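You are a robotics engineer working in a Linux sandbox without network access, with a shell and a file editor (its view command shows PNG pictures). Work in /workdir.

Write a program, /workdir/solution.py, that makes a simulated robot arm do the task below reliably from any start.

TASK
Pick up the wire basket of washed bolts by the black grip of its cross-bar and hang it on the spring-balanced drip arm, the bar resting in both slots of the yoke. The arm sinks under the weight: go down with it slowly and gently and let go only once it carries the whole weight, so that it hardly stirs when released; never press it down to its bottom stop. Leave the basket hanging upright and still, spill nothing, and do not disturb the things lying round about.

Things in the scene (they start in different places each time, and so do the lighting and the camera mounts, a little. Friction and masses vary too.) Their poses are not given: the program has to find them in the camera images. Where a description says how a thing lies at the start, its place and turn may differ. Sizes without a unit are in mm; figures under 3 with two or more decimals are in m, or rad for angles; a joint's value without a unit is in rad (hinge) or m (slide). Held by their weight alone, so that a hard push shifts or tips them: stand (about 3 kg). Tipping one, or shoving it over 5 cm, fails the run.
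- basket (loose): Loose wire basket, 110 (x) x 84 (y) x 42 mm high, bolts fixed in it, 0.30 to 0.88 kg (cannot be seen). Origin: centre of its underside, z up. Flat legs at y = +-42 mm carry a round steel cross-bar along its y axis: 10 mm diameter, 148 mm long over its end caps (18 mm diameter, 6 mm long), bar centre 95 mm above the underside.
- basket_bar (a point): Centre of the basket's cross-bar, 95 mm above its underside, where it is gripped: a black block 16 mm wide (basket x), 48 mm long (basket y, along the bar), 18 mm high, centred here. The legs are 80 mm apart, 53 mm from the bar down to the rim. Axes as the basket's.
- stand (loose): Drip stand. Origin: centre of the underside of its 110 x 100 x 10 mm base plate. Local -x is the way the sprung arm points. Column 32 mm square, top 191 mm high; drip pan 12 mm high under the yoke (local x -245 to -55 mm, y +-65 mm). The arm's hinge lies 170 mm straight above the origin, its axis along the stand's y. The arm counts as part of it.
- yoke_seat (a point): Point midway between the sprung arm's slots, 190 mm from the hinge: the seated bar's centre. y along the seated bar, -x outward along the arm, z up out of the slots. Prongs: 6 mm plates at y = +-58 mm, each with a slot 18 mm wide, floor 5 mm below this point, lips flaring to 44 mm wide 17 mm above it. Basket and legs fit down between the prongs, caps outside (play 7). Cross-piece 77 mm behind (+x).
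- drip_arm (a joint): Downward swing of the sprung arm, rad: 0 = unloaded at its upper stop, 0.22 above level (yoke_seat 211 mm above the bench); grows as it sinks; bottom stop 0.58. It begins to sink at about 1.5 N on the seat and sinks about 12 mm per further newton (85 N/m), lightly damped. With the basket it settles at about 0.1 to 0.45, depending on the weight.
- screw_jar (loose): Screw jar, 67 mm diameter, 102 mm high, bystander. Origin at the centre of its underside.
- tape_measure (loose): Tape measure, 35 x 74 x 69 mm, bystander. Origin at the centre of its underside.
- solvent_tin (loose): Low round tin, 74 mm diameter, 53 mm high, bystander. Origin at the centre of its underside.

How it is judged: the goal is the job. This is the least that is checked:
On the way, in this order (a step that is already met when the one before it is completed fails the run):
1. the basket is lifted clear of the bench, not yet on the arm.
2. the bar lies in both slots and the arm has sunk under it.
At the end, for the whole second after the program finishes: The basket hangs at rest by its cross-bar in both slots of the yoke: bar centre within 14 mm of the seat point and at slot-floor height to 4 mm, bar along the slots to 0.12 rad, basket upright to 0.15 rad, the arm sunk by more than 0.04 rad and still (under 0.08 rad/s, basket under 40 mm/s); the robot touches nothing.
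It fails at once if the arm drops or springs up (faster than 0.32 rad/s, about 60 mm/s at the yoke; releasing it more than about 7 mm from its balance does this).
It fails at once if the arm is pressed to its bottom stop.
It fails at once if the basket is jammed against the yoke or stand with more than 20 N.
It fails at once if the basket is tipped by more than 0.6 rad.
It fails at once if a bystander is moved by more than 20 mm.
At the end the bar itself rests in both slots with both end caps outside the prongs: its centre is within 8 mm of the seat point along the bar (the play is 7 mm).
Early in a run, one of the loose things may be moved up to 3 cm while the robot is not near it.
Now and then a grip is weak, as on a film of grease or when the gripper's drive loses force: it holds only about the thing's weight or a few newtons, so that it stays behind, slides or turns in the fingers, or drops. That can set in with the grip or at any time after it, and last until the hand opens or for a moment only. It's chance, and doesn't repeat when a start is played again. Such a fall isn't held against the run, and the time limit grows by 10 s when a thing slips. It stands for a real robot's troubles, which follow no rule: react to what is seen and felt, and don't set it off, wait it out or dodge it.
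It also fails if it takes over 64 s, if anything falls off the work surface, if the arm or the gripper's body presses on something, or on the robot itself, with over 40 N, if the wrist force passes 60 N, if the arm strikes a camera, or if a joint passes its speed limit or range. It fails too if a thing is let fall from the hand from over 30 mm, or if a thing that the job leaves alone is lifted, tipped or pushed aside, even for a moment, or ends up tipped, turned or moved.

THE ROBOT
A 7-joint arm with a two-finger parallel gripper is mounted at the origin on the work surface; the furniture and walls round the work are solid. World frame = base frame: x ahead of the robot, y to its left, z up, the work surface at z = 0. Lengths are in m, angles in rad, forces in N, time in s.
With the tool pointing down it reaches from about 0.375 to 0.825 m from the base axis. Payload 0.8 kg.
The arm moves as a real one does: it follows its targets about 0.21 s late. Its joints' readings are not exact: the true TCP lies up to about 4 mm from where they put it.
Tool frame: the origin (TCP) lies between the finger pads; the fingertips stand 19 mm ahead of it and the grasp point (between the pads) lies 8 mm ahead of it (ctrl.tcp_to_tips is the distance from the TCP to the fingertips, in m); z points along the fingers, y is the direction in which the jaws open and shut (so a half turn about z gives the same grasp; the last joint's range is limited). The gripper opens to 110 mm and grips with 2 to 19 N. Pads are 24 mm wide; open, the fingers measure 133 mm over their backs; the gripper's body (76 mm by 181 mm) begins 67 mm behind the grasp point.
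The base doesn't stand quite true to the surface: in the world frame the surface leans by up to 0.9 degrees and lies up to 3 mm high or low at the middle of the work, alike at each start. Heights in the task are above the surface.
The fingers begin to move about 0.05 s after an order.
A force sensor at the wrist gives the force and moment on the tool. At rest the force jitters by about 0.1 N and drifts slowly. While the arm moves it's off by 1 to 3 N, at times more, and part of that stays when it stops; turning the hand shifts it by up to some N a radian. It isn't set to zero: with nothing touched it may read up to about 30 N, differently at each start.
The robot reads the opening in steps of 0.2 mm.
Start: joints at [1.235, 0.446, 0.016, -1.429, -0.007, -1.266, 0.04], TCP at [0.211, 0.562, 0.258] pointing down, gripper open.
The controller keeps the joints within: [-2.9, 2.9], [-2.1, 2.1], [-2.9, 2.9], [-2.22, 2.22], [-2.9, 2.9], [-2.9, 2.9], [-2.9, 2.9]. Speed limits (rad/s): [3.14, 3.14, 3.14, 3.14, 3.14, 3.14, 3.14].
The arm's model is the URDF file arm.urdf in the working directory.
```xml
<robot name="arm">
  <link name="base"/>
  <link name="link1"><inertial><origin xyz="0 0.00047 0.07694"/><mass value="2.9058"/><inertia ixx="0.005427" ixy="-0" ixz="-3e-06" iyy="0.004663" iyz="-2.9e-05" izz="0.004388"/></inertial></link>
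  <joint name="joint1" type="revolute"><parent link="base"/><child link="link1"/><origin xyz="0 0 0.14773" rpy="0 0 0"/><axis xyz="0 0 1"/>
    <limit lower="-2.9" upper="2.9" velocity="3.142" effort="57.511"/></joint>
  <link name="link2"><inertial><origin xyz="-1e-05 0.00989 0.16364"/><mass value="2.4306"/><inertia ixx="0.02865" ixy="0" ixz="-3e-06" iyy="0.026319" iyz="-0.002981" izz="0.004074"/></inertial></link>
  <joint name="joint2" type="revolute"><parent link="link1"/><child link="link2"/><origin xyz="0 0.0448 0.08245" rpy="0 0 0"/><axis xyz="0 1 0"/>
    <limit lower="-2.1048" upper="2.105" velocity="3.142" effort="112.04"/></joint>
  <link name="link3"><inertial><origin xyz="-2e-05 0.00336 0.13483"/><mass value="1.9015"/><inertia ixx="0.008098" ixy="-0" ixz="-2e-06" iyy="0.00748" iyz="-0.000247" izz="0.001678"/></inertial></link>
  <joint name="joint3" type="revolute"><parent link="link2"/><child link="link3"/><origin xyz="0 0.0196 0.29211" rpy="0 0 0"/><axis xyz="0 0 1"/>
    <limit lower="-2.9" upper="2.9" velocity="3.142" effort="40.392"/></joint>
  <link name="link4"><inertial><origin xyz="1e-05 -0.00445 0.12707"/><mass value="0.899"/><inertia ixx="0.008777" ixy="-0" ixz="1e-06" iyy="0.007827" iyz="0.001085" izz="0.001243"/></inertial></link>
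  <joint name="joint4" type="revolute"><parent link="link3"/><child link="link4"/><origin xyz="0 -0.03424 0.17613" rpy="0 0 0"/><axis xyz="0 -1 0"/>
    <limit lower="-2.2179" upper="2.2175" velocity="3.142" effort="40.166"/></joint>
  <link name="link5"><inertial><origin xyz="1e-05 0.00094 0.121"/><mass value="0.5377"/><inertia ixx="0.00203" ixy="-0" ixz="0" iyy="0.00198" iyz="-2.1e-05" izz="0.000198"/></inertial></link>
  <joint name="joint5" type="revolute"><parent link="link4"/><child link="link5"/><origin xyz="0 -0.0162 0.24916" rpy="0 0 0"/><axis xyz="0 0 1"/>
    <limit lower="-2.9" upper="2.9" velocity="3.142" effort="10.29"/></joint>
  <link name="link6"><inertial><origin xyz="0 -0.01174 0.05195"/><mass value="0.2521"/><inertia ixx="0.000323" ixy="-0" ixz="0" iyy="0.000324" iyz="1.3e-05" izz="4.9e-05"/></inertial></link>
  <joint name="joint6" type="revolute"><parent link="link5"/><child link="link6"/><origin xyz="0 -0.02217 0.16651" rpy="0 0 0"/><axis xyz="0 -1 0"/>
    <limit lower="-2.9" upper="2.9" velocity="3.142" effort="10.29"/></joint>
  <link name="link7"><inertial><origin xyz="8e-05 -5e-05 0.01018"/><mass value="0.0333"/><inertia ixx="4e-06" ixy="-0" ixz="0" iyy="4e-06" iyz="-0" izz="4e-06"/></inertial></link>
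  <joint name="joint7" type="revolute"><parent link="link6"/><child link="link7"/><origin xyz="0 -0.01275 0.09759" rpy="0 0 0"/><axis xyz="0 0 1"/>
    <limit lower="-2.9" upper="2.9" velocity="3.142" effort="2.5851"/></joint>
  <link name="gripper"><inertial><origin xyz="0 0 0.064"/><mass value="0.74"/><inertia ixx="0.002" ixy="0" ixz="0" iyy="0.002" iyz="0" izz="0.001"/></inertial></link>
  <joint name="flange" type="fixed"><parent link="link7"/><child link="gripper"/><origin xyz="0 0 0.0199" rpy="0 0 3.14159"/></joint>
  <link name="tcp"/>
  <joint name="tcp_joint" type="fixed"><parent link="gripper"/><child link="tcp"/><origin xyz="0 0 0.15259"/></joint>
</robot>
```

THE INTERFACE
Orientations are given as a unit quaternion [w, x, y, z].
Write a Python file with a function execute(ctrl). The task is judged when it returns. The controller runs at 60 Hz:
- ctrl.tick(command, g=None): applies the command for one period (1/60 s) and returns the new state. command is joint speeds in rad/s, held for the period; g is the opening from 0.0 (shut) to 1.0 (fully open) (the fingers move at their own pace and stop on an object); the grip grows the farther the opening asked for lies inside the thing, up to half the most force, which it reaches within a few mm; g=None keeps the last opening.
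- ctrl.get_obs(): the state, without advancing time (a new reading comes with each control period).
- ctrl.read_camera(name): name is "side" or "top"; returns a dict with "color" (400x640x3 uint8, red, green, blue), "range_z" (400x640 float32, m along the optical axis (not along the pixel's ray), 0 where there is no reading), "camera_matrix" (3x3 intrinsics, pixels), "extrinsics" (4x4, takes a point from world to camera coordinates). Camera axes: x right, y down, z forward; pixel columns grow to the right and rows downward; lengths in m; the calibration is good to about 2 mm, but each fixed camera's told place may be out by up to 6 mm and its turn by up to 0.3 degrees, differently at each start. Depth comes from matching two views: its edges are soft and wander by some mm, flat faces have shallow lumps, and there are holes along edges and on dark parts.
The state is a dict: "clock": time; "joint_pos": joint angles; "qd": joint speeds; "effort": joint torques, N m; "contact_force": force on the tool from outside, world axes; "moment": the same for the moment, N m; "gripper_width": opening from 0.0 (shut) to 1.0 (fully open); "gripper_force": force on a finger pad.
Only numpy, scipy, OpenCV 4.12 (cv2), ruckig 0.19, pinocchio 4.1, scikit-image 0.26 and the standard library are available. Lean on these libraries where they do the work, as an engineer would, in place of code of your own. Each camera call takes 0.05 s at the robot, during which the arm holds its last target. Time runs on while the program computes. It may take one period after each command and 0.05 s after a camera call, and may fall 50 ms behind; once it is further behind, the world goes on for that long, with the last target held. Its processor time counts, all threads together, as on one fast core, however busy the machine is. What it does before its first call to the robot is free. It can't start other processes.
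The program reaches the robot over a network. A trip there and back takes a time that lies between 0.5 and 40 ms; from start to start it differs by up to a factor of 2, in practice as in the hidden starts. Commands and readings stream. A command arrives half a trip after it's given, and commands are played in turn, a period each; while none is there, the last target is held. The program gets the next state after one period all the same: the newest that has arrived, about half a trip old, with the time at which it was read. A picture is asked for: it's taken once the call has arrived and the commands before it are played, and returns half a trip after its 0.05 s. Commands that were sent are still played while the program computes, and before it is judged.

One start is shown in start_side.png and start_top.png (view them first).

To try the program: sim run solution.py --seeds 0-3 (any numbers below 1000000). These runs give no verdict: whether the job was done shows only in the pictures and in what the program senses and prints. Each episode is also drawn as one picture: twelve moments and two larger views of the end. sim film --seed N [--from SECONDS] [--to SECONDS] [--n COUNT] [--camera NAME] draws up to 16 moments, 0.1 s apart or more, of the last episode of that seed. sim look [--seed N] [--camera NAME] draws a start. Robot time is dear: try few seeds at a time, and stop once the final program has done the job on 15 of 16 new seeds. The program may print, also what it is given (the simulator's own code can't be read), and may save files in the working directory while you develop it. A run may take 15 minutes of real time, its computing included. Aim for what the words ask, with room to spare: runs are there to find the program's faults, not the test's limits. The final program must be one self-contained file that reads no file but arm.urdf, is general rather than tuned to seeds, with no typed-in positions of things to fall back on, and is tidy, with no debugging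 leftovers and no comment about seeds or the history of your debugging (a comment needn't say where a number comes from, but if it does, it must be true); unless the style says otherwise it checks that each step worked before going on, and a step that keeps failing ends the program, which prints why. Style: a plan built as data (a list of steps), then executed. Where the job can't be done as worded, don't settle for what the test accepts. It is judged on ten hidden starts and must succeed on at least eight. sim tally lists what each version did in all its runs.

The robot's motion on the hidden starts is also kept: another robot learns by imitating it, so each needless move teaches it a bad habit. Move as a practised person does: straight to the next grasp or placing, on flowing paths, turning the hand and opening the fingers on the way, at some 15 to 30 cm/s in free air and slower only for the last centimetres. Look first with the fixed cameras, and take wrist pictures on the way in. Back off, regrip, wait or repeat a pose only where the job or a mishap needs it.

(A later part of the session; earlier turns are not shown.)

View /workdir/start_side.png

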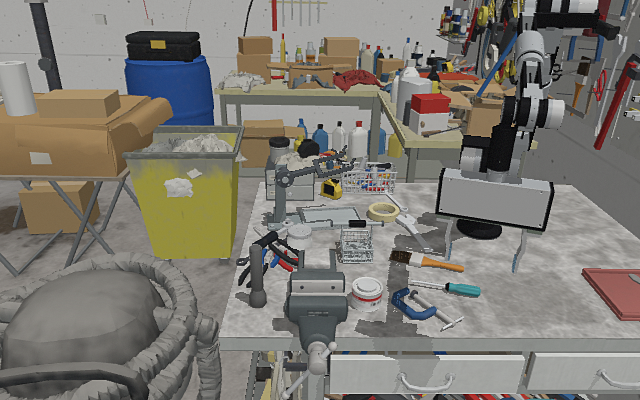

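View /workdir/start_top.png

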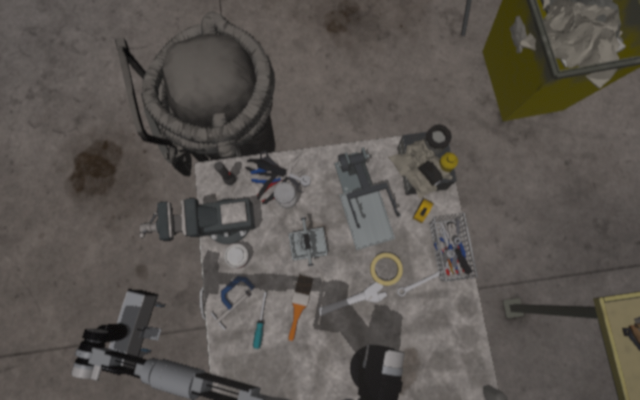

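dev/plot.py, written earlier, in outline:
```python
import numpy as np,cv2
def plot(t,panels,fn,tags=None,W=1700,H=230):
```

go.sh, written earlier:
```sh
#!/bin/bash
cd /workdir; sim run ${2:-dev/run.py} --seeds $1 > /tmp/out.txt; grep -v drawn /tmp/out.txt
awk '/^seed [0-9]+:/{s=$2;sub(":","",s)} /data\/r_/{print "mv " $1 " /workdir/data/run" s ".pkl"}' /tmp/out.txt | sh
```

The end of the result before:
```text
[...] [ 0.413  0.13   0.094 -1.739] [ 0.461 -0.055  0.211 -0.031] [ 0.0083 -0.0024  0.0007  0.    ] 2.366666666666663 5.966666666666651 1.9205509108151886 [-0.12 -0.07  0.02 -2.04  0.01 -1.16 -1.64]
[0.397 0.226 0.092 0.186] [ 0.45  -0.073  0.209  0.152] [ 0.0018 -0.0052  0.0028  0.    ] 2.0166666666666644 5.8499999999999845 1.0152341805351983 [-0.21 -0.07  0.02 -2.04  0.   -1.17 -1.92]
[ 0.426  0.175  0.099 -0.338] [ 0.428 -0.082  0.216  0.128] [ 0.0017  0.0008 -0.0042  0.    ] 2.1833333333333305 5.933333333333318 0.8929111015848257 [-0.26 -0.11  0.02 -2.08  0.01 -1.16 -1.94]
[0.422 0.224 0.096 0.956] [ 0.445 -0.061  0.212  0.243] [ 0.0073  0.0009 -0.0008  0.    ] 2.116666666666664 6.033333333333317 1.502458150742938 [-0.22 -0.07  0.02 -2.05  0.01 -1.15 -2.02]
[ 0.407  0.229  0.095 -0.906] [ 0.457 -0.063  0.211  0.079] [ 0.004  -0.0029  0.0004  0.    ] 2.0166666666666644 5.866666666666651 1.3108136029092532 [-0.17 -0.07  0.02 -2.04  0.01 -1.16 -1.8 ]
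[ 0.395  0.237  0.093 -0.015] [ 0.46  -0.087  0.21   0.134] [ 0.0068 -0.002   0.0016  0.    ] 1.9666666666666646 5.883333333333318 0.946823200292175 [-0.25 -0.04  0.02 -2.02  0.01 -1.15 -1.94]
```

```bash
cd /workdir; cat > dev/ana.py <<'E'
import sys,pickle;sys.path.insert(0,'/workdir');sys.path.insert(0,'/workdir/dev')
import numpy as np,cv2,pinocchio as pin,solution as S
from plot import plot
np.set_printoptions(precision=2,suppress=True,linewidth=170)
def load(n): return pickle.load(open(f'/workdir/data/run{n}.pkl','rb'))
def pl(n,t0=0,t1=99):
    D=load(n);L=[o for o in D['L'] if t0<o['clock']<t1 and o['tag']!='away'];g=lambda k:np.array([o[k] for o in L]);t=g('clock')
    F=g('contact_force')@D['rl'][:3,:3].T;k=[k for k in D['K'] if k[2]['loaded'] is not None] or D['K'];k=k[-1][2];P=g('pose')
    z=np.r_[(k['loaded'] if k['loaded'] is not None else F[0])[:2],(k['empty'] if k['empty'] is not None else F[0])[2]]
    sp=np.linalg.norm(np.gradient(P[:,:3],t,axis=0),axis=1)
    plot(t,[('F',np.clip(F-z,-12,12)),('M',g('moment')-g('moment')[-1]),('pos',(P[:,:3]-P[-1,:3])*1e3),('speed',np.clip(sp*1e3,0,400)),('grip',np.c_[g('gripper_force'),np.minimum(g('gripper_width')*110,25),np.minimum(g('g')*110,25)])],f'/workdir/pics/l{n}.png',g('tag'))
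if __name__=='__main__': pl(sys.argv[1],*map(float,sys.argv[2:]))
E
dev/go.sh 0-3; for i in 0 1 2 3; do python3 dev/ana.py $i; done
```

```text
seed 0: ran (20.67 s, 0.37 s of it while the program computed)
  peaks (forces smoothed over 0.04 s; joint_speed as a share of its limit): {'wrist_N': 4.39, 'joint_speed': 0.42}
  printed:
    line 0.8319475972522535 0.9781970962373602 [ 0.12 -0.31  0.    4.7 ] [-6.19  3.85  0.  ]
    low -0.0006874129447172195 0.019368500461183963 0.00048645443715775627 [ 0.68 -0.03 -0.1 ] 3.4521763362434754
    The basket hangs on the drip arm.
    end 15.7583 {'top': array([ 0.01, -0.  , -0.  ,  0.  ]), 'side': array([-0., -0., -0.,  0.])}
    /workdir/data/r_15222697.pkl
seed 1: ran (21.83 s, 0.28 s of it while the program computed)
  peaks (forces smoothed over 0.04 s; joint_speed as a share of its limit): {'wrist_N': 8.17, 'joint_speed': 0.55}
  printed:
    line 0.8315316298149861 0.9746034551952091 [ 0.42  0.78  0.   -7.3 ] [-3.05  2.52  0.  ]
    low 0.0002690594266961943 0.06112911710043065 0.0010235367989892314 [-0.24  0.13 -0.04] 7.081661689751349
    The basket hangs on the drip arm.
    end 17.2417 {'top': array([0., 0., 0., 0.]), 'side': array([ 0.  , -0.01,  0.  ,  0.  ])}
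    /workdir/data/r_18154360.pkl
seed 2: ran (20.87 s, 0.25 s of it while the program computed)
  peaks (forces smoothed over 0.04 s; joint_speed as a share of its limit): {'wrist_N': 5.74, 'joint_speed': 0.61}
  printed:
    line 0.811496676286982 0.902735395187689 [ -0.17   0.31   0.   -12.39] [-5.6  -0.23  0.  ]
    low -0.00150284446463117 0.03690873723701854 0.0006716661701356399 [ 0.38  0.14 -0.17] 5.050124799395306
    The basket hangs on the drip arm.
    end 16.0333 {'top': array([ 0.01, -0.  ,  0.  ,  0.  ]), 'side': array([0.01, 0.  , 0.  , 0.  ])}
    /workdir/data/r_18146478.pkl
seed 3: ran (21.52 s, 0.27 s of it while the program computed)
  peaks (forces smoothed over 0.04 s; joint_speed as a share of its limit): {'wrist_N': 7.76, 'joint_speed': 0.32}
  printed:
    line 0.8225529605068953 0.9743831662339626 [-0.76  1.27  0.   -3.73] [-1.03 -1.28  0.  ]
    low -0.004956520726308339 0.05770478515396352 0.0009752719259971714 [0.6  1.32 0.01] 7.063273119298818
    The basket hangs on the drip arm.
    end 16.9083 {'top': array([ 0.  , -0.01,  0.  ,  0.  ]), 'side': array([0.  , 0.  , 0.01, 0.  ])}
    /workdir/data/r_16851497.pkl
4 run
```

View /workdir/pics/l1.png

View /workdir/pics/l3.png

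```bash
cd /workdir; grep drawn /tmp/out.txt; cp $(ls -t pics/film_*_3.png | head -1) pics/f.png
```

View /workdir/pics/f.png

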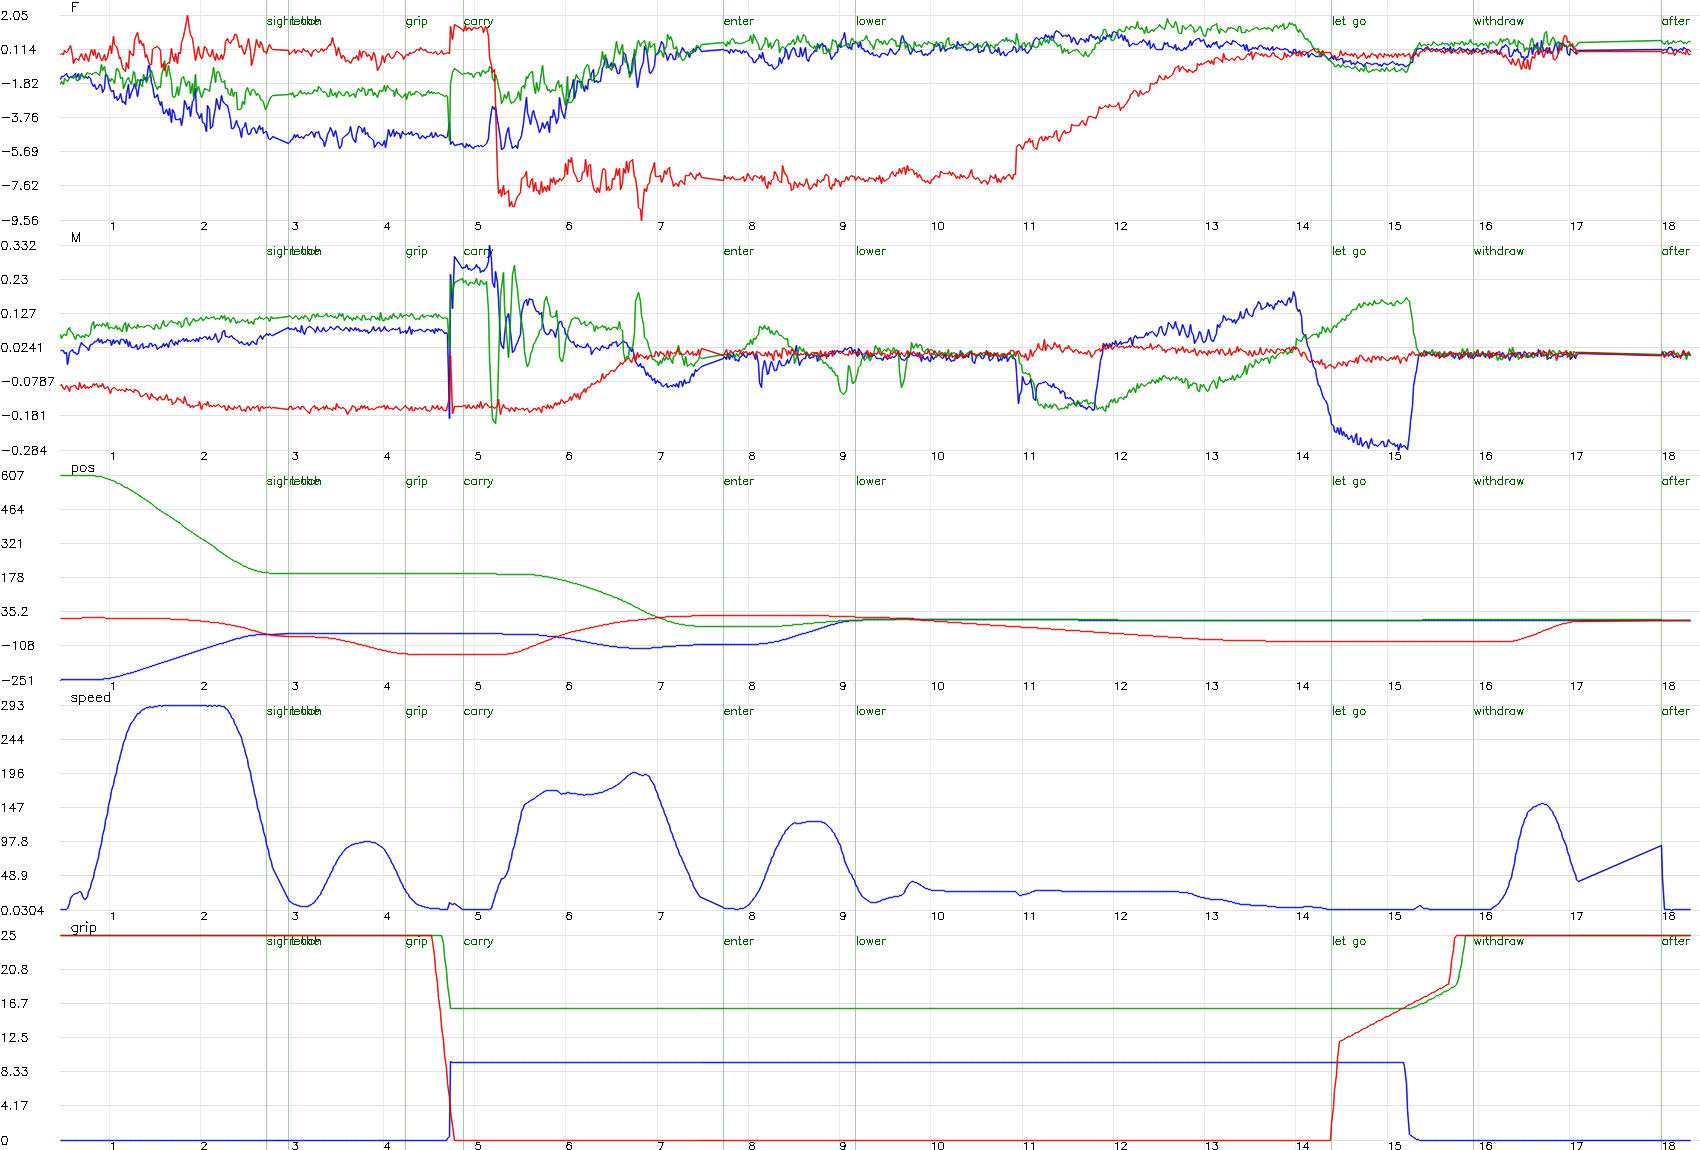

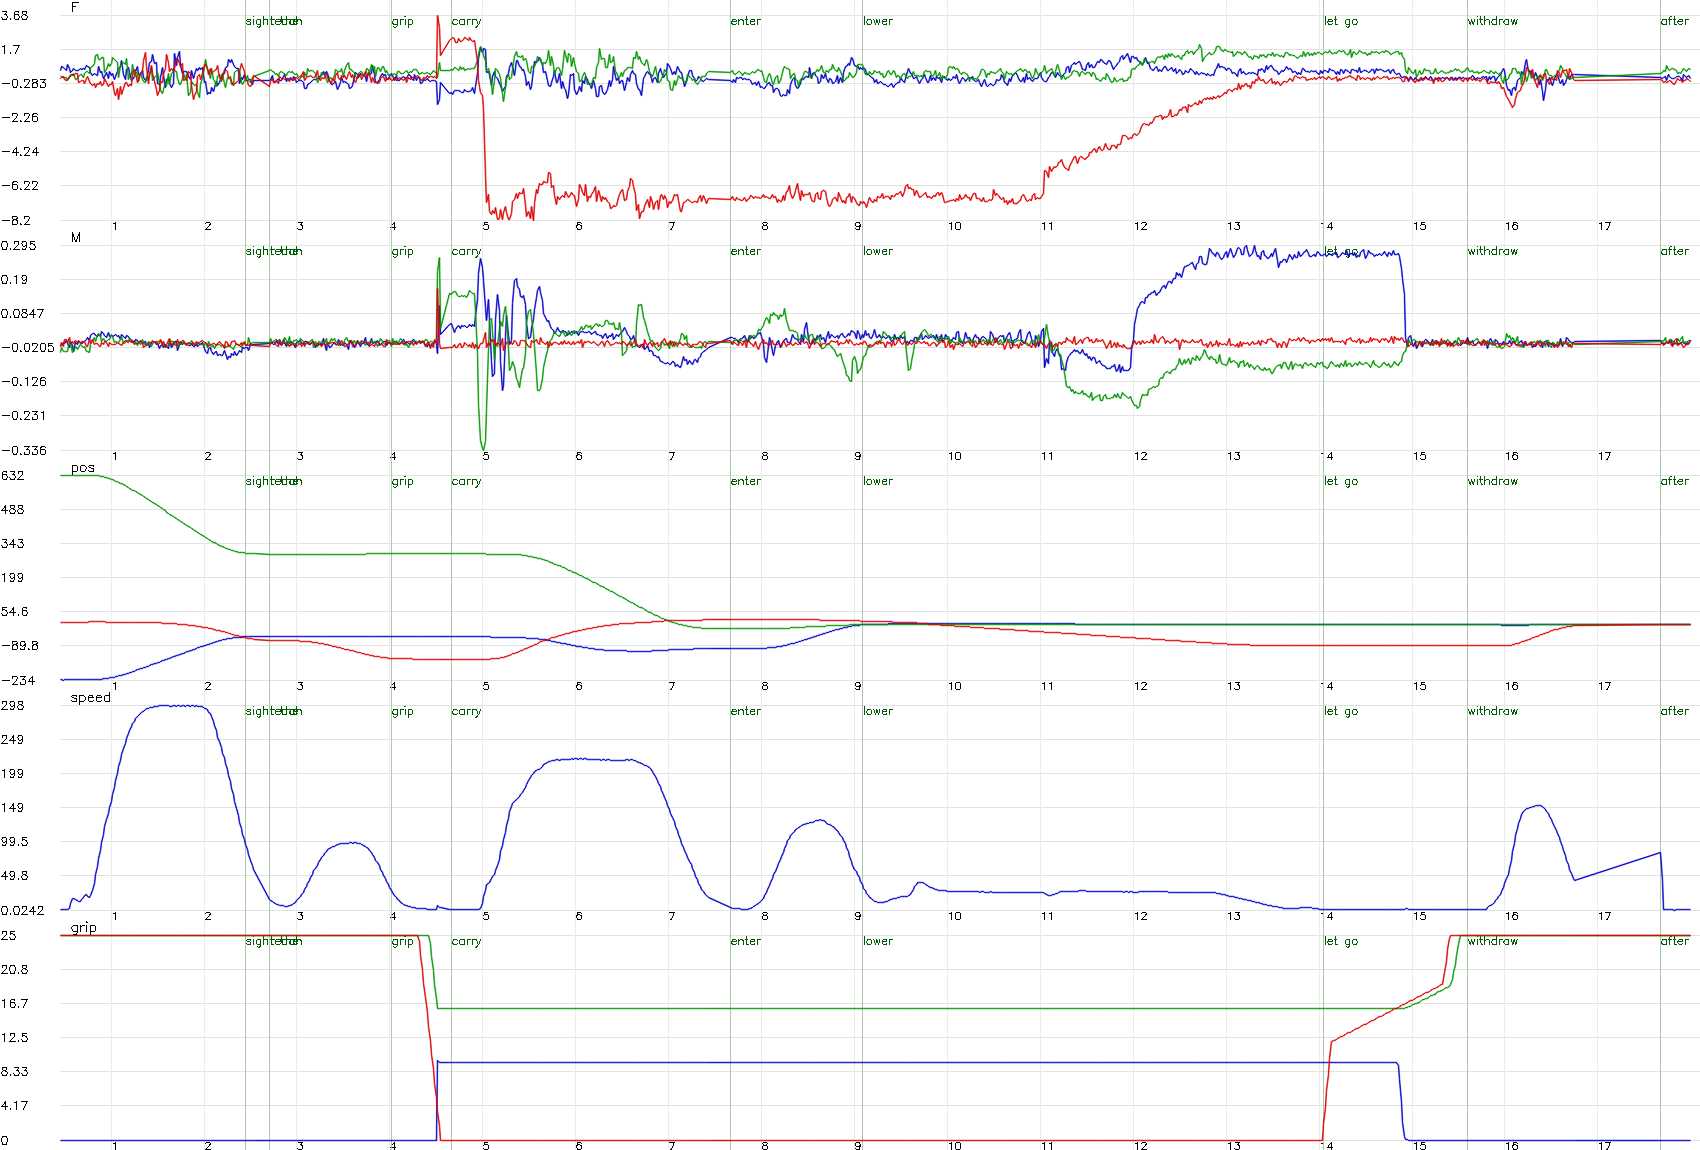

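```text
seed 0 drawn, picture: /workdir/pics/film_16_0.png
seed 1 drawn, picture: /workdir/pics/film_16_1.png
seed 2 drawn, picture: /workdir/pics/film_16_2.png
seed 3 drawn, picture: /workdir/pics/film_16_3.png
```

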